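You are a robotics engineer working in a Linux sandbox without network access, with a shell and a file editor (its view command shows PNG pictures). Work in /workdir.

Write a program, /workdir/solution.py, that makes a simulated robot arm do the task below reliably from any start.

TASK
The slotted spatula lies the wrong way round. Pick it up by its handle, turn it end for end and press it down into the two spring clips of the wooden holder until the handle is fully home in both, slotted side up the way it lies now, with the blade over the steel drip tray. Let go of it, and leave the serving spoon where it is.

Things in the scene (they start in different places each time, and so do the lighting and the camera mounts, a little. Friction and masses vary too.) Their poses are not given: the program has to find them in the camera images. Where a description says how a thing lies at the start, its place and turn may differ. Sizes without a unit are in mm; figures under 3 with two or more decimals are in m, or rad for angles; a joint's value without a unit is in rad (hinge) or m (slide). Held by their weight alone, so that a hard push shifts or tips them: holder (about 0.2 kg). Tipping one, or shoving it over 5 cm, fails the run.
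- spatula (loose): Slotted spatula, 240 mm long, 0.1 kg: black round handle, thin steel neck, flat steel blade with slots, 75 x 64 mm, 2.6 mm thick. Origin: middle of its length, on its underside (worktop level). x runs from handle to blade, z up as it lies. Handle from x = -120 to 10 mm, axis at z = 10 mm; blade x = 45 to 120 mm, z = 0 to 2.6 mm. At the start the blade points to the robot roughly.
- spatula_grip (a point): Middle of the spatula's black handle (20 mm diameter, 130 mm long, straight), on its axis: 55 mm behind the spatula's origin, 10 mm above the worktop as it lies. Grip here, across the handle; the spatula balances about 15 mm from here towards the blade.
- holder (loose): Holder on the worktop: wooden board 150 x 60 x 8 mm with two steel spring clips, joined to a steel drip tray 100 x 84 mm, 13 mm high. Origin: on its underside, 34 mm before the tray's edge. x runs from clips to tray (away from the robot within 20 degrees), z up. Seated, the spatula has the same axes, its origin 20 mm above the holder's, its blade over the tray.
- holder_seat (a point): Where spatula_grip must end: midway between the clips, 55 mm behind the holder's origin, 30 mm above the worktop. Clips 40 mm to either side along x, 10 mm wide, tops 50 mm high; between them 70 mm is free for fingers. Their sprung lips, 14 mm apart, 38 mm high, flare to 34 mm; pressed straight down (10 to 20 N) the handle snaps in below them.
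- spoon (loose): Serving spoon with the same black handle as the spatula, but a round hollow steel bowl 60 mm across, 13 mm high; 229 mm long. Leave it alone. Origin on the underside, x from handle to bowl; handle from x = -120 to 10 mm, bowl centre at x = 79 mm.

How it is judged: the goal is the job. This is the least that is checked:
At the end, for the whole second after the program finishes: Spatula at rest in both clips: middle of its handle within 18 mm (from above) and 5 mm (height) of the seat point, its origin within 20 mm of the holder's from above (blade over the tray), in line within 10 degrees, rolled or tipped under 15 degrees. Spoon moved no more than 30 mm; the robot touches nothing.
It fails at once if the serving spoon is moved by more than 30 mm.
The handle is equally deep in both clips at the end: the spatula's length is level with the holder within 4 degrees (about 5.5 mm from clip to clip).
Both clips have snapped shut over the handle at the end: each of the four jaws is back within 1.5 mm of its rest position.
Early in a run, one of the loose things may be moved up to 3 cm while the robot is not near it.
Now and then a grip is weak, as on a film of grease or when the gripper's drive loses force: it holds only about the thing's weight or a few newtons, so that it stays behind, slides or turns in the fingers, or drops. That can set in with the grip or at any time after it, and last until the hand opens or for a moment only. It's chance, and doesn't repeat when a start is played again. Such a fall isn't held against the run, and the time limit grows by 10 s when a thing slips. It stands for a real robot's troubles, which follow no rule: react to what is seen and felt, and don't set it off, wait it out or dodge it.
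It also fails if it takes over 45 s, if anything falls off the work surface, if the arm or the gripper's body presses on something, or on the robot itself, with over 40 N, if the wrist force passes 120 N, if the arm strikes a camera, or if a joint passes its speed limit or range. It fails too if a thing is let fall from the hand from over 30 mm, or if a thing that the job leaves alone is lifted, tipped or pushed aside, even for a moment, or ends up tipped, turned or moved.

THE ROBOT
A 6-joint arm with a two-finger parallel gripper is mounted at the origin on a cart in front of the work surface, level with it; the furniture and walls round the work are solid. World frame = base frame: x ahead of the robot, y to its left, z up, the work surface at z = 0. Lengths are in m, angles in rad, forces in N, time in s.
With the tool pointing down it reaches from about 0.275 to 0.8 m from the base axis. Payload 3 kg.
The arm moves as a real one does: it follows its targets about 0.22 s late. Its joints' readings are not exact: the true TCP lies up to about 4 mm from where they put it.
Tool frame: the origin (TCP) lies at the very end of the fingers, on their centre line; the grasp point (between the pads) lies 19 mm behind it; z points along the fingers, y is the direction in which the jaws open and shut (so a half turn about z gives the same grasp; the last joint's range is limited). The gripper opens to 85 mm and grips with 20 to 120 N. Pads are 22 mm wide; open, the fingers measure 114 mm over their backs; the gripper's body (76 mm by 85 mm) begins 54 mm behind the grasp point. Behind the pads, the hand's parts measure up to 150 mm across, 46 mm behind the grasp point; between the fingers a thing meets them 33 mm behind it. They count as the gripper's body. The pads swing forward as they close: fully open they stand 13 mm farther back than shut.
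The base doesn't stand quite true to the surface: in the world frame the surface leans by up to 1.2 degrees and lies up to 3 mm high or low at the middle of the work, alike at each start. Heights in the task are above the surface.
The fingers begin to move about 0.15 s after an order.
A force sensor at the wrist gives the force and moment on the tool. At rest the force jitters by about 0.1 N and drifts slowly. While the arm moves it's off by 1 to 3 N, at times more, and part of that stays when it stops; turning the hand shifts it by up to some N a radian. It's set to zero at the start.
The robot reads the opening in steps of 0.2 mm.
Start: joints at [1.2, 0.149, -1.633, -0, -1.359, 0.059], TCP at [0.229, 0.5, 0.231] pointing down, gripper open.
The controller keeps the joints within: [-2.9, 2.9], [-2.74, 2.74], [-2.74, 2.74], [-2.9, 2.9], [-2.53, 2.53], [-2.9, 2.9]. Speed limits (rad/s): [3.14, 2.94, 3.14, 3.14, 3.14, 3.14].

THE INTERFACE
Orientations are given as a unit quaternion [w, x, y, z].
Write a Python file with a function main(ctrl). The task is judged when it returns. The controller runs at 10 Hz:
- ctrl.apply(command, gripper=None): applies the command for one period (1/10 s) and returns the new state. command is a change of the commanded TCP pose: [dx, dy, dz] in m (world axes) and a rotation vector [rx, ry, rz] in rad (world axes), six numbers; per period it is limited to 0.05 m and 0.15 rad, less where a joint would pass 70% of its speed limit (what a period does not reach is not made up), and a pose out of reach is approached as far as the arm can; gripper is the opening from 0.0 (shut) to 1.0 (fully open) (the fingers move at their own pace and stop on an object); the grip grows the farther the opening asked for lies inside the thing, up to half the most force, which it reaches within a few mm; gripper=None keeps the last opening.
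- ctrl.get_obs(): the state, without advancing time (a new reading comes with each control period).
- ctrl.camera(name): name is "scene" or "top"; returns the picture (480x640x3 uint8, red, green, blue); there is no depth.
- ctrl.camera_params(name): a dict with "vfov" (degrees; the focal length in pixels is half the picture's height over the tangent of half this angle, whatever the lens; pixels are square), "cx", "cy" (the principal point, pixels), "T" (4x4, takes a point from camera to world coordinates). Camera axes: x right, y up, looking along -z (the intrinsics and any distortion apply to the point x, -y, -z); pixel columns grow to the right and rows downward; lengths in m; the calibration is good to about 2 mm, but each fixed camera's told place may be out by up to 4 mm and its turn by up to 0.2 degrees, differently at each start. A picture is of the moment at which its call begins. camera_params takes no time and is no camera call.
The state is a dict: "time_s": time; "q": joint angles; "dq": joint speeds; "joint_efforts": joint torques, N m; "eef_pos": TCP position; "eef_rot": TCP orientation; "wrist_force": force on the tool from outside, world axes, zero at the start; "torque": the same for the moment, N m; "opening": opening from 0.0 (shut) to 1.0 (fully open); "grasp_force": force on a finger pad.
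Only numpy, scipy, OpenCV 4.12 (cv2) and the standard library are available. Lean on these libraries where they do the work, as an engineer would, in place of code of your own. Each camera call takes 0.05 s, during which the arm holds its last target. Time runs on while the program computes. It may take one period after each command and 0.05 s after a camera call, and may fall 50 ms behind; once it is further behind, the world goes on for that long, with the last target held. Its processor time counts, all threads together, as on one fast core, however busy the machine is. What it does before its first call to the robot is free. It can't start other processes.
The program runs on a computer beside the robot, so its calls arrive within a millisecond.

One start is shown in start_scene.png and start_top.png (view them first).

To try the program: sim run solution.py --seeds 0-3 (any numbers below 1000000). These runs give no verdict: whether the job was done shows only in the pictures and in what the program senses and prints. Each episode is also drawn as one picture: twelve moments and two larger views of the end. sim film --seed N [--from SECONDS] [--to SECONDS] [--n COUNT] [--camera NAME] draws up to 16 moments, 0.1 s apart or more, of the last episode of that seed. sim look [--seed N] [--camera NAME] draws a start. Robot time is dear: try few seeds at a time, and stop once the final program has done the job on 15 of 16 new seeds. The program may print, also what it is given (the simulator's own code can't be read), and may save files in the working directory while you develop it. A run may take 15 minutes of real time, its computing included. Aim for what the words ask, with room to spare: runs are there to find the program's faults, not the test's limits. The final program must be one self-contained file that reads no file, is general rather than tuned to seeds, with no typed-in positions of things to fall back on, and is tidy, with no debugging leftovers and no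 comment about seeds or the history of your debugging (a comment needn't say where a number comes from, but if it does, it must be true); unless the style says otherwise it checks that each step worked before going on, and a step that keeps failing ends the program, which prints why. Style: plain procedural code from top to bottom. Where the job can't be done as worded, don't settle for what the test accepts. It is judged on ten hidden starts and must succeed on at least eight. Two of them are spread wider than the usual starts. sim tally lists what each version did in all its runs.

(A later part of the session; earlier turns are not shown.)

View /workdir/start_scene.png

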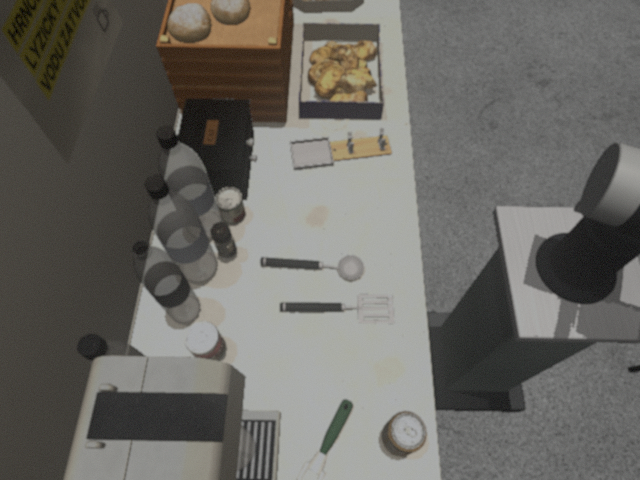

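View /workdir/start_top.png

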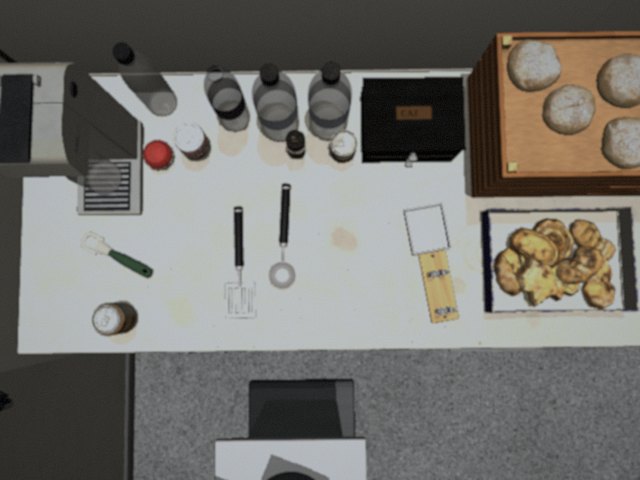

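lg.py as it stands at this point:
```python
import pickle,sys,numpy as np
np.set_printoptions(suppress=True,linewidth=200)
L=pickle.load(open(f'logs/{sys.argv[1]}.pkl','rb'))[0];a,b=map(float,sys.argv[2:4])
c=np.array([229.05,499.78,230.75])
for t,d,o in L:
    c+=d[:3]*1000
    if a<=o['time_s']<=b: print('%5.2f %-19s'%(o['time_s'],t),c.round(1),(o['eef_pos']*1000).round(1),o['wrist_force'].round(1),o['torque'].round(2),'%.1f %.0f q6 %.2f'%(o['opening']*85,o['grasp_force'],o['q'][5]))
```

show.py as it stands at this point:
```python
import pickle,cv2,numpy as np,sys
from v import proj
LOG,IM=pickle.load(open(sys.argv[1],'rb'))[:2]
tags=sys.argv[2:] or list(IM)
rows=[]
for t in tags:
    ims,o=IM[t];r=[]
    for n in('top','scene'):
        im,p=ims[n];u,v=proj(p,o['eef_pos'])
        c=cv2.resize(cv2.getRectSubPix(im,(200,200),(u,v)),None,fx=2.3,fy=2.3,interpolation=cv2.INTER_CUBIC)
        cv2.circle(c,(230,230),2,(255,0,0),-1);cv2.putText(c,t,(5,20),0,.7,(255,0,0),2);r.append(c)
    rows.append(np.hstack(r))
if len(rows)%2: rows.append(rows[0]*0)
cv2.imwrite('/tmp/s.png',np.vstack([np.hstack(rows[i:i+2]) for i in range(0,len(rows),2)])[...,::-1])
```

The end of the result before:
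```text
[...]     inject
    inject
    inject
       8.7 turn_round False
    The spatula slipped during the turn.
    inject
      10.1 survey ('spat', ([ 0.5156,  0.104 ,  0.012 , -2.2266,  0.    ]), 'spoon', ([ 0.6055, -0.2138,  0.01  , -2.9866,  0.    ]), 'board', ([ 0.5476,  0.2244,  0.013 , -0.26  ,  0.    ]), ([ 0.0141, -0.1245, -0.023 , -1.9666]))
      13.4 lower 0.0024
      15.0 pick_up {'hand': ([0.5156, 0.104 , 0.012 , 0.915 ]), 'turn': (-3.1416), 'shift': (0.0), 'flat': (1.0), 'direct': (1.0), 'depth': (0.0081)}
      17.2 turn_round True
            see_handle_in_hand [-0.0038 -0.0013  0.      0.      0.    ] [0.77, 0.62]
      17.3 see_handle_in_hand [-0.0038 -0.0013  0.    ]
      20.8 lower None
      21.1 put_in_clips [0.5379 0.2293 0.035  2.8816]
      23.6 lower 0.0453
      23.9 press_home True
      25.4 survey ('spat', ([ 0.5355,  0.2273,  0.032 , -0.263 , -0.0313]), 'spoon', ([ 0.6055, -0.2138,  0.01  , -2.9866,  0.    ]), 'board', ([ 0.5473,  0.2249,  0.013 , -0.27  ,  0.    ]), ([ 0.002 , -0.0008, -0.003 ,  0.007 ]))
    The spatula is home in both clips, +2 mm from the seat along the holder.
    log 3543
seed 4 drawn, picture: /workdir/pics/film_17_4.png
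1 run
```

```bash
cd /workdir; r(){ (cat solution.py hook.py inj.py; echo "WHERE='$2';WHEN=$3") > dev_$1.py; sim run dev_$1.py --seeds $1 | grep -v "spatula_has_moved\|track_board\|inject" | sed 's/array//g; s/np.float64//g'; }; r 18 turn_round 17; r 13 put_in_clips 8; r 27 turn_round 22
```

```text
seed 18: ran (38.6 s, 0.8 s of it while the program computed)
  peaks (forces smoothed over 0.04 s; joint_speed as a share of its limit): {'wrist_N': 41.04, 'joint_speed': 0.42}
  printed:
       0.2 align_cameras [-0.0011 -0.0012  0.    ]
       0.5 survey ('spat', ([ 0.625 , -0.3451,  0.006 , -3.0866,  0.    ]), 'spoon', ([ 0.61  , -0.0375,  0.01  , -2.9116,  0.    ]), 'board', ([ 0.5583,  0.0877,  0.014 , -0.255 ,  0.    ]), ([ 0.1877, -0.402 , -0.03  , -2.8316]))
       2.5 survey ('spat', ([ 0.625 , -0.3451,  0.006 , -3.0866,  0.    ]), 'spoon', ([ 0.61  , -0.0375,  0.01  , -2.9116,  0.    ]), 'board', ([ 0.5743,  0.0867,  0.014 , -0.255 ,  0.    ]), ([ 0.172 , -0.405 , -0.03  , -2.8316]))
       7.7 lower -0.0049
       9.5 pick_up {'hand': ([ 0.625 , -0.3451,  0.006 , -3.0866]), 'turn': (0.0), 'shift': (0.0), 'flat': (1.0), 'direct': (1.0), 'depth': (0.0075)}
      11.6 turn_round False
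    The spatula slipped during the turn.
      12.5 survey ('spat', ([ 0.4492,  0.0369,  0.016 , -0.7968,  0.0308]), 'spoon', ([ 0.6093, -0.0387,  0.01  , -2.9066,  0.    ]), 'board', ([ 0.5743,  0.0867,  0.014 , -0.255 ,  0.    ]), ([-0.0945, -0.0798, -0.02  , -0.5418]))
      15.8 lower 0.0016
      17.1 pick_up {'hand': ([ 0.4492,  0.0369,  0.016 , -0.7968]), 'turn': (0.0), 'shift': (0.0), 'flat': (1.0), 'direct': (0.0), 'depth': (0.0082)}
      17.2 choose_resting_place [ 0.4461 -0.1469  0.14   -0.6468]
      20.8 lower None
      21.1 lay_down [ 0.4461 -0.1469  0.0014 -0.6468]
      22.4 survey ('spat', ([ 0.4495, -0.1471,  0.006 , -0.65  ,  0.    ]), 'spoon', ([ 0.6101, -0.0382,  0.01  , -2.9116,  0.    ]), 'board', ([ 0.5743,  0.0867,  0.014 , -0.255 ,  0.    ]), ([-0.0478, -0.2577, -0.03  , -0.395 ]))
      25.4 lower -0.0012
      27.0 pick_up {'hand': ([ 0.4495, -0.1471,  0.006 , -0.65  ]), 'turn': (0.0), 'shift': (0.0), 'flat': (1.0), 'direct': (1.0), 'depth': (0.008)}
      28.6 turn_round True
            see_handle_in_hand [ 0.0011 -0.0003 -0.0023  0.      0.    ] [0.75, 0.5]
      28.7 see_handle_in_hand [ 0.0011 -0.0003 -0.0023]
      32.3 lower None
      32.6 put_in_clips [ 0.5597  0.0905  0.0371 -0.255 ]
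      35.7 lower 0.0429
      36.0 press_home True
      37.3 survey ('spat', ([ 0.562 ,  0.0903,  0.028 , -0.265 ,  0.    ]), 'spoon', ([ 0.6101, -0.0382,  0.01  , -2.9116,  0.    ]), 'board', ([ 0.5738,  0.0876,  0.014 , -0.265 ,  0.    ]), ([ 0.0019, -0.0005, -0.008 ,  0.    ]))
    The spatula is home in both clips, +2 mm from the seat along the holder.
    log 2913
seed 18 drawn, picture: /workdir/pics/film_18_18.png
1 run
seed 13: ran (19.09 s, 0.49 s of it while the program computed)
  peaks (forces smoothed over 0.04 s; joint_speed as a share of its limit): {'wrist_N': 32.49, 'joint_speed': 0.67}
  printed:
       0.2 align_cameras [-0.002  -0.0007  0.    ]
       0.4 survey ('spat', ([ 0.5506, -0.0193,  0.008 ,  2.8416,  0.    ]), 'spoon', ([ 0.6322,  0.2122,  0.01  , -2.9566,  0.    ]), 'board', ([ 0.5396, -0.2055,  0.008 , -0.145 ,  0.    ]), ([-0.002 ,  0.1858, -0.022 ,  2.9866]))
       2.2 survey ('spat', ([ 0.5505, -0.0197,  0.008 ,  2.8416,  0.    ]), 'spoon', ([ 0.6322,  0.2122,  0.01  , -2.9566,  0.    ]), 'board', ([ 0.5396, -0.2055,  0.008 , -0.14  ,  0.    ]), ([-0.0011,  0.1855, -0.022 ,  2.9816]))
       5.2 lower 0.0004
       6.9 pick_up {'hand': ([ 0.5505, -0.0197,  0.008 ,  2.8416]), 'turn': (0.0), 'shift': (0.0), 'flat': (1.0), 'direct': (1.0), 'depth': (0.007)}
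       9.8 turn_round True
            see_handle_in_hand [-0.0001 -0.003  -0.0015  0.      0.    ] [0.61, 0.72]
       9.9 see_handle_in_hand [-0.0001 -0.003  -0.0015]
    The spatula slipped on the way to the clips.
      11.0 put_in_clips None
      12.4 survey ('spat', ([ 0.5482, -0.227 ,  0.044 , -0.135 ,  0.    ]), 'spoon', ([ 0.6322,  0.2122,  0.01  , -2.9566,  0.    ]), 'board', ([ 0.5535, -0.2275,  0.008 , -0.14  ,  0.    ]), ([ 0.0087, -0.0002,  0.014 ,  0.005 ]))
    The handle lies in the clips but may not be home; pressing it.
      16.1 lower 0.0384
      16.4 press_home True
      17.8 survey ('spat', ([ 0.5483, -0.226 ,  0.028 , -0.135 ,  0.    ]), 'spoon', ([ 0.6322,  0.2122,  0.01  , -2.9616,  0.    ]), 'board', ([ 0.5535, -0.2275,  0.008 , -0.135 ,  0.    ]), ([ 0.0087,  0.0008, -0.002 ,  0.    ]))
    The spatula is home in both clips, +9 mm from the seat along the holder.
    log 9856
seed 13 drawn, picture: /workdir/pics/film_19_13.png
1 run
seed 27: ran (36.27 s, 0.67 s of it while the program computed)
  peaks (forces smoothed over 0.04 s; joint_speed as a share of its limit): {'wrist_N': 65.5, 'joint_speed': 0.47}
  printed:
       0.2 align_cameras [-0.0012  0.0031  0.    ]
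       0.4 survey ('spat', ([0.5551, 0.0032, 0.01  , 3.0266, 0.    ]), 'spoon', ([ 0.6032, -0.2255,  0.004 ,  2.9039,  0.0305]), 'board', ([ 0.4845,  0.1769,  0.013 , -0.11  ,  0.    ]), ([ 0.1032, -0.1649, -0.025 ,  3.1366]))
       2.2 survey ('spat', ([0.5551, 0.0032, 0.01  , 3.0266, 0.    ]), 'spoon', ([ 0.6032, -0.2255,  0.004 ,  2.9039,  0.0305]), 'board', ([ 0.4841,  0.1765,  0.013 , -0.11  ,  0.    ]), ([ 0.1035, -0.1645, -0.025 ,  3.1366]))
       5.5 lower 0.0006
       7.2 pick_up {'hand': ([ 0.5551,  0.0032,  0.01  , -0.115 ]), 'turn': (3.1416), 'shift': (0.0), 'flat': (1.0), 'direct': (1.0), 'depth': (0.0072)}
      10.2 turn_round False
    The spatula slipped during the turn.
      11.6 survey ('spat', ([ 0.4413,  0.182 ,  0.05  , -0.0604, -0.189 ]), 'spoon', ([ 0.6032, -0.2255,  0.004 ,  2.9039,  0.0305]), 'board', ([ 0.4846,  0.1772,  0.013 , -0.11  ,  0.    ]), ([-0.0295, -0.0001,  0.015 ,  0.0496]))
      15.9 lower None
      17.0 pick_up {'hand': ([ 0.4609,  0.1808,  0.0462, -0.0604]), 'turn': (0.0), 'shift': (0.02), 'flat': (0.0), 'direct': (0.0), 'depth': (0.01)}
      17.1 choose_resting_place [ 0.4558  0.0773  0.14   -0.2104]
      19.9 lower 0.0043
      20.3 lay_down [ 0.4558  0.0773  0.0073 -0.2104]
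      21.6 survey ('spat', ([ 0.4365,  0.0814,  0.01  , -0.215 ,  0.    ]), 'spoon', ([ 0.6032, -0.2255,  0.004 ,  2.9039,  0.0305]), 'board', ([ 0.4843,  0.178 ,  0.013 , -0.11  ,  0.    ]), ([-0.0229, -0.1013, -0.025 , -0.105 ]))
      24.5 lower 0.0025
      26.1 pick_up {'hand': ([ 0.4365,  0.0814,  0.01  , -0.215 ]), 'turn': (0.0), 'shift': (0.0), 'flat': (1.0), 'direct': (1.0), 'depth': (0.008)}
      27.2 turn_round True
            see_handle_in_hand [0. 0. 0. 0. 0.] [0.79, 0.73]
      27.3 see_handle_in_hand [0. 0. 0.]
      30.6 lower None
      30.9 put_in_clips [ 0.4704  0.1796  0.035  -0.11  ]
      33.5 lower 0.0449
      33.8 press_home True
      35.0 survey ('spat', ([ 0.4712,  0.18  ,  0.032 , -0.12  ,  0.    ]), 'spoon', ([ 0.6032, -0.2255,  0.004 ,  2.9039,  0.0305]), 'board', ([ 0.4839,  0.1784,  0.013 , -0.12  ,  0.    ]), ([ 0.0012,  0.0001, -0.003 ,  0.    ]))
    The spatula is home in both clips, +1 mm from the seat along the holder.
    log 5780
seed 27 drawn, picture: /workdir/pics/film_20_27.png
1 run
```

```bash
cd /workdir; python3 lg.py 5780 18.8 20.6; python3 lg.py 2913 3.9 7.8; python3 lg.py 9856 6.8 11.2;  python3 lg.py 9856 13.8 16.3; python3 show.py logs/9856.pkl
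```

View /workdir/pics/film_19_13.png

View /tmp/s.png

```text
18.80 lay_down/settle     [455.8  77.3  27.6] [457.   77.2  31.4] [-0.3 -0.2 -1.9] [0.01 0.01 0.  ] 17.8 59 q6 0.45
18.90 lay_down/lower      [455.8  77.3  23.6] [456.7  77.1  29.9] [-0.5 -0.1 -0.9] [0.   0.02 0.  ] 17.8 59 q6 0.45
19.00 lay_down/lower      [455.8  77.3  19.6] [456.7  77.1  27.8] [-0.9  0.2 -0.3] [-0.03 -0.03 -0.01] 17.8 59 q6 0.45
19.10 lay_down/lower      [455.8  77.3  15.6] [456.6  77.1  24.5] [-0.6  0.   1.8] [-0.11 -0.22 -0.01] 17.8 59 q6 0.45
19.20 lay_down/lower      [455.8  77.3  11.6] [456.6  77.1  20.7] [-1.4  0.2  2.6] [-0.19 -0.39 -0.  ] 17.8 59 q6 0.45
19.30 lay_down/lower      [455.8  77.3  10.6] [456.5  77.1  16.8] [-0.8  0.6  3.1] [-0.15 -0.45  0.01] 17.8 59 q6 0.45
19.40 lay_down/lower      [455.8  77.3   8.6] [456.2  77.   13.6] [-1.6  0.6  2.8] [-0.09 -0.46  0.06] 17.8 59 q6 0.45
19.50 lay_down/lower      [455.8  77.3   6.6] [456.1  76.9  11.4] [-1.7  0.5  2.7] [-0.1  -0.41  0.01] 17.8 59 q6 0.45
19.60 lay_down/lower      [455.8  77.3   4.6] [456.1  76.9   9.4] [-1.4  0.2  3.5] [-0.16 -0.49  0.  ] 17.8 59 q6 0.45
19.70 lay_down/lower      [455.8  77.3   2.6] [456.1  76.9   7.3] [-1.6  0.3  3.2] [-0.11 -0.46  0.01] 17.8 59 q6 0.45
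19.80 lay_down/lower      [455.8  77.3   0.6] [456.1  76.9   5.3] [-0.9  0.1  2.5] [-0.1  -0.39  0.01] 17.8 59 q6 0.45
19.90 lay_down/lower      [455.8  77.3  -1.4] [456.1  77.    4.3] [-10.1   2.3  56.6] [0.8  1.19 0.06] 17.8 89 q6 0.45
20.00 /lay_down           [455.8  77.3   7.3] [456.1  77.    4.2] [-10.7   2.5  64.7] [0.9  1.3  0.06] 17.8 93 q6 0.45
20.10 /lay_down           [455.8  77.3   7.3] [456.1  77.    4.3] [-10.8   2.5  64.8] [0.89 1.31 0.05] 17.8 93 q6 0.45
20.20 /lay_down           [455.8  77.3   7.3] [455.8  76.    3.9] [ -6.1 -31.3  29.9] [-5.42  1.06 -0.01] 23.6 16 q6 0.45
20.30 /lay_down           [455.8  77.3   7.3] [455.7  75.9   3.9] [-0.7  0.  -0.2] [-0.    0.04  0.01] 38.6 0 q6 0.45
20.40 /draw_back          [455.8  77.3  20.5] [455.6  75.9   4. ] [-0.4 -0.1 -0.9] [0.   0.02 0.01] 42.5 0 q6 0.45
20.50 /draw_back          [455.8  77.3  47.1] [453.6  75.4   8.6] [ 0.4  0.2 -0.9] [-0.01  0.02  0.  ] 42.5 0 q6 0.45
20.60 /draw_back          [455.8  77.3  86.9] [450.7  74.6  22.2] [ 0.3 -0.7 -2. ] [-0.01  0.02 -0.01] 42.5 0 q6 0.45
 3.90 /pick_up            [ 499.7 -232.4  148.5] [ 473.3 -206.7  152.3] [-0.5  0.   0.2] [-0.01  0.   -0.  ] 42.5 0 q6 1.06
 4.00 /pick_up            [ 512.7 -244.1  147.6] [ 487.3 -218.8  151.4] [0.6 0.1 0. ] [ 0.   -0.01 -0.02] 42.5 0 q6 1.19
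 4.10 /pick_up            [ 525.8 -255.9  146.7] [ 501.4 -230.9  150.6] [1.9 1.7 0.2] [-0.    0.   -0.02] 42.5 0 q6 1.33
 4.20 /pick_up            [ 538.8 -267.6  145.8] [ 514.3 -242.6  149.7] [ 3.1 -0.2 -1.4] [ 0.01 -0.   -0.02] 42.5 0 q6 1.46
 4.30 /pick_up            [ 551.9 -279.3  145. ] [ 527.4 -254.4  148.8] [ 1.  -0.9 -0.6] [-0.    0.01 -0.02] 42.5 0 q6 1.59
 4.40 /pick_up            [ 564.9 -291.   144.1] [ 540.5 -266.1  147.9] [-0.9 -0.4  0.5] [-0.    0.01 -0.02] 42.5 0 q6 1.72
 4.50 /pick_up            [ 578.  -302.8  143.2] [ 553.5 -277.9  147.1] [0.9 0.3 1.7] [-0.   -0.   -0.01] 42.5 0 q6 1.86
 4.60 /pick_up            [ 591.  -314.5  142.3] [ 566.6 -289.7  146.2] [0.5 0.6 1.5] [ 0.01  0.01 -0.  ] 42.5 0 q6 1.99
 4.70 /pick_up            [ 604.1 -326.2  141.4] [ 579.7 -301.5  145.4] [ 0.8 -0.6  0.2] [ 0.01  0.   -0.  ] 42.5 0 q6 2.13
 4.80 /pick_up            [ 617.1 -337.9  140.5] [ 592.8 -313.2  144.5] [ 0.5 -1.4 -0.5] [-0.01 -0.   -0.02] 42.5 0 q6 2.26
 4.90 /pick_up            [ 625.  -345.1  122.6] [ 605.8 -324.9  143.4] [1.7 0.6 1.6] [-0.   -0.   -0.01] 42.5 0 q6 2.39
 5.00 /pick_up            [ 625.  -345.1   78.3] [ 617.  -335.   136.3] [ 1.4 -0.3  1.7] [-0.04 -0.06 -0.  ] 42.5 0 q6 2.50
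 5.10 /pick_up            [ 625.  -345.1   48.8] [ 622.3 -340.6  114.6] [-0.2  0.2  1.2] [-0.03 -0.02 -0.01] 42.5 0 q6 2.57
 5.20 /pick_up            [ 625.  -345.1   34. ] [ 627.7 -344.5   87.2] [ 1.1 -1.2 -0.3] [-0.04 -0.02 -0.01] 42.5 0 q6 2.60
 5.30 pick_up/settle      [ 625.  -345.1   34. ] [ 629.2 -345.7   63.1] [ 0.8  0.3 -1.2] [-0.01 -0.02 -0.02] 42.5 0 q6 2.62
 5.40 pick_up/settle      [ 625.  -345.1   34. ] [ 628.  -345.4   47.4] [-0.5  0.6 -0.7] [-0.    0.    0.01] 42.5 0 q6 2.62
 5.50 pick_up/settle      [ 625.  -345.1   34. ] [ 626.9 -345.1   40.6] [ 0.5 -0.4 -0.6] [0. 0. 0.] 42.5 0 q6 2.63
 5.60 pick_up/settle      [ 625.  -345.1   34. ] [ 626.6 -345.2   38.2] [ 0.4 -0.5  0. ] [ 0.    0.   -0.01] 42.5 0 q6 2.63
 5.70 pick_up/settle      [ 625.  -345.1   34. ] [ 626.3 -345.2   37. ] [ 0.5 -0.9  0.1] [-0.   -0.   -0.01] 42.5 0 q6 2.63
 5.90 pick_up/lower       [ 625.  -345.1   30. ] [ 625.6 -345.    35.3] [-0.  -0.1 -0. ] [ 0.01 -0.01 -0.02] 42.5 0 q6 2.63
 6.00 pick_up/lower       [ 625.  -345.1   26. ] [ 625.6 -345.    33.7] [ 0.1 -0.3  0.4] [-0.    0.01 -0.01] 42.5 0 q6 2.63
 6.10 pick_up/lower       [ 625.  -345.1   22. ] [ 625.4 -344.9   30.5] [-0.3  0.1 -0. ] [-0.01  0.    0.  ] 42.5 0 q6 2.63
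 6.20 pick_up/lower       [ 625.  -345.1   18. ] [ 625.2 -344.8   26.6] [ 0.4 -0.3 -0.6] [ 0.01  0.01 -0.01] 42.5 0 q6 2.63
 6.30 pick_up/lower       [ 625.  -345.1   14. ] [ 625.1 -344.8   22.6] [-0.1 -0.3 -0. ] [-0.01  0.   -0.01] 42.5 0 q6 2.63
 6.40 pick_up/lower       [ 625.  -345.1   10. ] [ 625.1 -344.8   18.6] [-0.1 -0.7  0.2] [-0.01 -0.01  0.  ] 42.5 0 q6 2.63
 6.50 pick_up/lower       [ 625.  -345.1    6. ] [ 625.2 -344.8   14.7] [ 0.3 -0.7  0.2] [ 0.   -0.01 -0.01] 42.5 0 q6 2.63
 6.60 pick_up/lower       [ 625.  -345.1    6. ] [ 625.2 -344.8   10.8] [ 0.7 -0.7 -0.1] [-0.01  0.01 -0.01] 42.5 0 q6 2.63
 6.70 pick_up/lower       [ 625.  -345.1    4.6] [ 625.  -344.7    8.1] [ 0.2 -0.1  0.6] [-0.01 -0.01 -0.  ] 42.5 0 q6 2.63
 6.80 pick_up/lower       [ 625.  -345.1    3.2] [ 625.1 -344.8    6.6] [0.2 0.  0.1] [ 0.   -0.01 -0.01] 42.5 0 q6 2.63
 6.90 pick_up/lower       [ 625.  -345.1    1.8] [ 625.2 -344.9    5.4] [ 0.2 -0.5 -0.2] [-0.01 -0.    0.  ] 42.5 0 q6 2.63
 7.00 pick_up/lower       [ 625.  -345.1    0.4] [ 625.2 -344.9    4. ] [-0.  -0.4  0.1] [-0.01 -0.01 -0.  ] 42.5 0 q6 2.63
 7.10 pick_up/lower       [ 625.  -345.1   -1. ] [ 625.2 -344.9    2.5] [ 0.3 -0.4 -0.1] [-0.   -0.02 -0.  ] 42.5 0 q6 2.63
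 7.20 pick_up/lower       [ 625.  -345.1   -2.4] [ 625.2 -344.8    1.1] [ 0.1 -0.3  0.5] [-0.01 -0.02  0.01] 42.5 0 q6 2.63
 7.30 pick_up/lower       [ 625.  -345.1   -3.8] [ 625.2 -344.8   -0.4] [-0.1 -0.9  0.3] [ 0.    0.01 -0.01] 42.5 0 q6 2.63
 7.40 pick_up/lower       [ 625.  -345.1   -5.2] [ 625.2 -344.8   -1.8] [ 0.3 -0.3 -0. ] [-0.    0.   -0.01] 42.5 0 q6 2.63
 7.50 pick_up/lower       [ 625.  -345.1   -6.6] [ 625.2 -344.8   -3.1] [ 0.5 -0.4  0.2] [-0.01  0.03 -0.  ] 42.5 0 q6 2.63
 7.60 pick_up/lower       [ 625.  -345.1   -8. ] [ 625.2 -344.8   -4.6] [ 0.4 -0.3 -0.2] [ 0.01 -0.01 -0.  ] 42.5 0 q6 2.63
 7.70 pick_up/lower       [ 625.  -345.1   -9.4] [ 625.2 -344.8   -4.9] [-2.2  1.7 17.5] [0.83 0.53 0.06] 42.5 8 q6 2.63
 7.80 pick_up/back_off    [ 625.  -345.1    3.1] [ 625.2 -344.9   -4.9] [-2.   1.7 17.9] [0.85 0.49 0.04] 42.5 9 q6 2.63
 6.82 /pick_up            [550.5 -19.7 131. ] [549.  -19.3  82.3] [ 1.9 -0.  -0.4] [ 0.01 -0.01 -0.01] 17.5 59 q6 -2.82
 6.92 /pick_up            [550.5 -19.7 140. ] [549.5 -19.3 105.9] [-0.3 -0.3 -1. ] [-0.01 -0.02  0.  ] 17.5 59 q6 -2.82
 7.12 carry_to_/turn_roun [549.  -22.3 140. ] [550.  -19.2 133.2] [ 0.1 -0.3 -0.6] [-0.   -0.01  0.01] 17.5 59 q6 -2.82
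 7.22 carry_to_/turn_roun [545.9 -27.5 140. ] [549.4 -20.1 136.9] [ 0.5  0.5 -0.8] [ 0.01 -0.    0.02] 17.5 59 q6 -2.80
 7.32 carry_to_/turn_roun [541.2 -35.3 140. ] [549.  -23.  139.5] [-0.  -0.3 -1.4] [ 0.02  0.01 -0.  ] 17.5 59 q6 -2.75
 7.42 carry_to_/turn_roun [534.8 -41.9 140. ] [548.8 -28.  142.8] [ 0.5 -0.6  0.3] [ 0.   -0.04  0.  ] 17.5 59 q6 -2.67
 7.52 carry_to_/turn_roun [528.3 -48.4 140. ] [544.3 -34.3 143.4] [ 0.6 -0.2  0.1] [ 0.01 -0.02  0.  ] 17.5 59 q6 -2.56
 7.62 carry_to_/turn_roun [520.6 -53.5 140. ] [537.8 -40.8 143.3] [-0.4 -0.9 -0.5] [-0.01 -0.02  0.  ] 17.5 59 q6 -2.44
 7.72 carry_to_/turn_roun [512.6 -58.2 140. ] [530.5 -46.8 143.3] [ 0.6  0.4 -0.1] [-0.02 -0.01  0.03] 17.5 59 q6 -2.31
 7.82 carry_to_/turn_roun [504.8 -61.3 140. ] [522.5 -52.1 143.3] [ 1.1  0.7 -0.8] [-0.02 -0.01  0.01] 17.5 59 q6 -2.18
 7.92 carry_to_/turn_roun [497.2 -63.9 140. ] [514.4 -56.5 143.4] [ 1.8 -0.6 -0.4] [-0.02  0.01  0.01] 17.5 59 q6 -2.05
 8.02 carry_to_/turn_roun [489.5 -65.  140. ] [507.  -60.  143.4] [ 1.  -1.1 -0.8] [-0.03 -0.01  0.03] 17.5 59 q6 -1.91
 8.12 carry_to_/turn_roun [481.8 -65.2 140. ] [499.3 -62.5 143.5] [-0.4 -0.1 -1.4] [-0.02  0.01  0.02] 17.5 59 q6 -1.78
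 8.22 carry_to_/turn_roun [474.2 -64.3 140. ] [491.6 -63.9 143.5] [-0.   0.1 -1.4] [-0.02 -0.    0.01] 17.5 59 q6 -1.64
 8.32 carry_to_/turn_roun [467.  -62.3 140. ] [483.9 -64.2 143.5] [ 0.5  0.9 -0.6] [-0.03  0.    0.01] 17.5 59 q6 -1.50
 8.42 carry_to_/turn_roun [460.2 -59.4 140. ] [476.4 -63.7 143.5] [ 0.7  1.3 -0.4] [-0.01 -0.    0.01] 17.5 59 q6 -1.36
 8.52 carry_to_/turn_roun [454.1 -55.4 140. ] [469.  -63.2 143.6] [-0.1  0.8 -1.2] [-0.01  0.02  0.01] 17.5 59 q6 -1.21
 8.62 carry_to_/turn_roun [448.5 -50.9 140. ] [462.1 -62.4 143.6] [ 0.3  0.4 -0.4] [-0.04  0.02  0.01] 17.5 59 q6 -1.06
 8.72 carry_to_/turn_roun [444.1 -45.2 140. ] [455.9 -59.3 143.6] [-0.1 -0.3 -0.1] [-0.03  0.02  0.01] 17.5 59 q6 -0.91
 8.82 carry_to_/turn_roun [440.1 -39.4 140. ] [450.6 -54.9 143.7] [-1.2 -0.  -1.3] [-0.01  0.02 -0.  ] 17.5 59 q6 -0.76
 8.92 carry_to_/turn_roun [437.8 -32.7 140. ] [446.1 -49.6 143.7] [-1.1  0.5 -1.4] [ 0.    0.02 -0.01] 17.5 59 q6 -0.61
 9.02 carry_to_/turn_roun [435.7 -26.1 140. ] [442.7 -43.7 143.8] [ 0.2  0.1 -0.8] [-0.    0.03 -0.01] 17.5 59 q6 -0.45
 9.12 carry_to_/turn_roun [435.6 -19.1 140. ] [440.1 -37.3 143.8] [ 0.  -1.8  0.4] [-0.01  0.04  0.01] 17.5 59 q6 -0.30
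 9.22 carry_to_/turn_roun [435.6 -14.4 140. ] [438.6 -30.7 143.9] [ 0.5  0.8 -0.4] [ 0.02  0.03 -0.  ] 17.5 59 q6 -0.14
 9.32 carry_to_/turn_roun [435.6 -12.1 140. ] [438.  -24.7 143.9] [-0.2 -0.1 -1.2] [ 0.01  0.03 -0.01] 17.5 59 q6 -0.01
 9.42 turn_roun/settle    [435.6 -12.1 140. ] [437.7 -20.3 143.9] [ 0.3  1.3 -0.8] [ 0.02  0.02 -0.  ] 17.5 59 q6 0.09
 9.52 turn_roun/settle    [435.6 -12.1 140. ] [437.6 -17.8 143.9] [ 0.6 -0.1 -0.9] [ 0.01  0.02 -0.  ] 17.5 59 q6 0.14
 9.62 turn_roun/settle    [435.6 -12.1 140. ] [437.3 -16.4 143.6] [ 0.7  0.5 -0.3] [-0.01  0.02 -0.01] 17.5 59 q6 0.17
 9.72 turn_roun/settle    [435.6 -12.1 140. ] [436.2 -14.9 142.5] [ 0.8  0.1 -0.5] [ 0.02  0.04 -0.01] 17.5 59 q6 0.18
 9.82 turn_roun/settle    [435.6 -12.1 140. ] [436.  -13.5 141.6] [ 0.2  0.3 -0.7] [ 0.01  0.02 -0.01] 17.5 59 q6 0.19
10.02 carry_to_/put_in_cl [439.8 -20.4 140. ] [435.8 -12.2 141. ] [ 0.6  0.2 -0.7] [-0.02  0.02  0.  ] 17.5 59 q6 0.19
10.12 carry_to_/put_in_cl [448.2 -37.2 140. ] [436.  -12.8 141. ] [ 0.4  1.2 -0.1] [ 0.07  0.01 -0.01] 17.5 59 q6 0.19
10.22 carry_to_/put_in_cl [460.8 -62.4 140. ] [439.4 -20.8 140.9] [ 0.5  2.  -1.8] [ 0.08  0.1  -0.01] 17.5 59 q6 0.16
10.32 carry_to_/put_in_cl [473.4 -87.5 140. ] [449.1 -37.1 141.6] [-1.4  0.3 -0.4] [ 0.04  0.03 -0.01] 17.5 59 q6 0.13
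10.42 carry_to_/put_in_cl [ 486.  -112.7  140. ] [460.4 -58.1 141.7] [-0.4  0.2 -1. ] [ 0.02  0.04 -0.01] 17.5 59 q6 0.08
10.52 carry_to_/put_in_cl [ 498.6 -137.9  140. ] [472.8 -81.5 141.8] [ 0.1 -0.1  1.3] [ 0.01  0.03 -0.01] 17.5 59 q6 0.04
10.62 carry_to_/put_in_cl [ 511.1 -163.   140. ] [ 486.2 -106.   142. ] [ 0.6 -1.1 -1.1] [ 0.02  0.02 -0.01] 17.5 59 q6 -0.01
10.72 carry_to_/put_in_cl [ 523.7 -188.2  140. ] [ 500.2 -131.1  142.2] [ 1.2  1.1 -0.9] [ 0.   -0.01 -0.02] 17.5 59 q6 -0.05
10.82 carry_to_/put_in_cl [ 536.3 -213.3  140. ] [ 512.9 -156.2  142.3] [ 0.   1.6 -1.2] [ 0.01  0.05 -0.02] 17.5 59 q6 -0.09
10.92 carry_to_/put_in_cl [ 540.  -220.6  120. ] [ 525.4 -181.   142. ] [ 0.5 -0.3  2.5] [-0.04 -0.   -0.01] 23.6 0 q6 -0.13
11.02 carry_to_/put_in_cl [ 540.  -220.6   91.9] [ 533.4 -199.9  135.2] [0.3 0.5 0.5] [-0.05 -0.   -0.02] 27.2 0 q6 -0.16
11.12 /draw_back          [ 540.  -220.6  105.2] [ 537.4 -210.4  118.4] [ 0.3 -0.9 -0.2] [-0.04 -0.03 -0.02] 27.2 0 q6 -0.17
13.80 press_hom/settle    [ 539.6 -225.6   68. ] [ 541.3 -221.9   78.7] [ 0.4  0.  -0.3] [ 0.01  0.01 -0.02] 42.5 0 q6 -0.20
13.90 press_hom/settle    [ 539.6 -225.6   68. ] [ 540.5 -223.1   73.1] [0.6 0.4 0. ] [ 0.01  0.01 -0.01] 42.5 0 q6 -0.20
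14.00 press_hom/settle    [ 539.6 -225.6   68. ] [ 540.4 -224.2   71.2] [0.6 0.4 0.3] [-0.  0.  0.] 42.5 0 q6 -0.20
14.10 /press_hom          [ 539.6 -225.6   68. ] [ 540.3 -224.8   70.3] [0.2 0.2 0.1] [ 0.    0.   -0.01] 42.5 0 q6 -0.20
14.20 /press_hom          [ 539.6 -225.6   68. ] [ 540.  -225.1   69.6] [ 0.5  0.5 -0.2] [ 0.    0.   -0.01] 36.7 0 q6 -0.20
14.30 /press_hom          [ 539.6 -225.6   68. ] [ 539.9 -225.2   69.1] [ 0.5  0.2 -0.1] [-0.    0.01 -0.01] 21.7 0 q6 -0.20
14.40 press_hom/lower     [ 539.6 -225.6   64.5] [ 539.8 -225.2   68.8] [0.6 0.4 0.2] [ 0.01  0.   -0.02] 6.9 0 q6 -0.20
14.50 press_hom/lower     [ 539.6 -225.6   61. ] [ 539.9 -225.2   67.5] [0.6 0.7 0.3] [-0.01 -0.01 -0.02] 0.0 0 q6 -0.20
14.60 press_hom/lower     [ 539.6 -225.6   57.5] [ 539.9 -225.2   64.9] [ 1.4 -0.1 -0.5] [-0.   -0.01 -0.01] 0.0 0 q6 -0.20
14.70 press_hom/lower     [ 539.6 -225.6   54. ] [ 539.7 -225.1   61.5] [ 0.5  0.3 -0.2] [-0.  0. -0.] 0.0 0 q6 -0.20
14.80 press_hom/lower     [ 539.6 -225.6   50.5] [ 539.7 -225.1   58.1] [ 0.5  0.3 -0.1] [-0.    0.01 -0.02] 0.0 0 q6 -0.20
14.90 press_hom/lower     [ 539.6 -225.6   47. ] [ 539.7 -225.2   54.7] [-0.3  0.4  6.6] [ 0.04  0.09 -0.02] -0.0 3 q6 -0.20
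15.00 press_hom/lower     [ 539.6 -225.6   45. ] [ 540.4 -225.4   52.3] [ 0.4  0.9 10. ] [ 0.12  0.11 -0.01] -0.0 5 q6 -0.20
15.10 press_hom/lower     [ 539.6 -225.6   44. ] [ 540.8 -225.5   49.7] [0.4 0.3 8.5] [ 0.08 -0.04  0.01] -0.0 4 q6 -0.20
15.20 press_hom/lower     [ 539.6 -225.6   43. ] [ 540.5 -225.4   47. ] [ 0.1 -0.1 -0.6] [-0.01 -0.01 -0.03] 0.0 0 q6 -0.20
15.30 press_hom/lower     [ 539.6 -225.6   42. ] [ 539.4 -225.    44.6] [0.6 0.4 0.3] [ 0.    0.01 -0.01] 0.0 0 q6 -0.20
15.40 press_hom/lower     [ 539.6 -225.6   41. ] [ 539.4 -225.1   43.6] [-0.9  0.9  2.9] [ 0.05  0.3  -0.01] -0.0 1 q6 -0.20
15.50 press_hom/lower     [ 539.6 -225.6   40. ] [ 539.7 -225.1   42.8] [-0.6  0.8  1. ] [ 0.04  0.21 -0.01] -0.0 0 q6 -0.20
15.60 press_hom/lower     [ 539.6 -225.6   39. ] [ 540.2 -225.3   41.8] [0.5 0.1 0.1] [-0.02 -0.   -0.  ] 0.0 0 q6 -0.20
15.70 press_hom/lower     [ 539.6 -225.6   38. ] [ 539.5 -225.1   40.4] [0.6 0.3 0.1] [-0.01  0.01 -0.02] 0.0 0 q6 -0.20
15.80 press_hom/lower     [ 539.6 -225.6   37. ] [ 539.5 -225.1   39.4] [0.8 0.4 0.1] [-0.01  0.01 -0.  ] 0.0 0 q6 -0.20
15.90 press_hom/lower     [ 539.6 -225.6   36. ] [ 539.6 -225.1   38.7] [-0.7  1.2  9. ] [ 0.17  0.28 -0.01] -0.0 4 q6 -0.20
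16.00 press_hom/lower     [ 539.6 -225.6   35. ] [ 539.7 -225.2   38.5] [-3.   1.9 17. ] [ 0.3   0.68 -0.01] -0.0 8 q6 -0.20
16.10 press_hom/lower     [ 539.6 -225.6   34. ] [ 539.7 -225.2   38.4] [-5.1  2.  26.6] [ 0.39  1.13 -0.  ] -0.0 13 q6 -0.20
16.20 /press_hom          [ 539.6 -225.6   43. ] [ 539.7 -225.2   38.2] [-6.5  2.  31.7] [0.4  1.38 0.01] -0.0 16 q6 -0.20
16.30 /press_hom          [ 539.6 -225.6   61. ] [ 539.7 -225.2   38.3] [-6.4  2.  31.6] [0.41 1.35 0.02] -0.0 16 q6 -0.20
```

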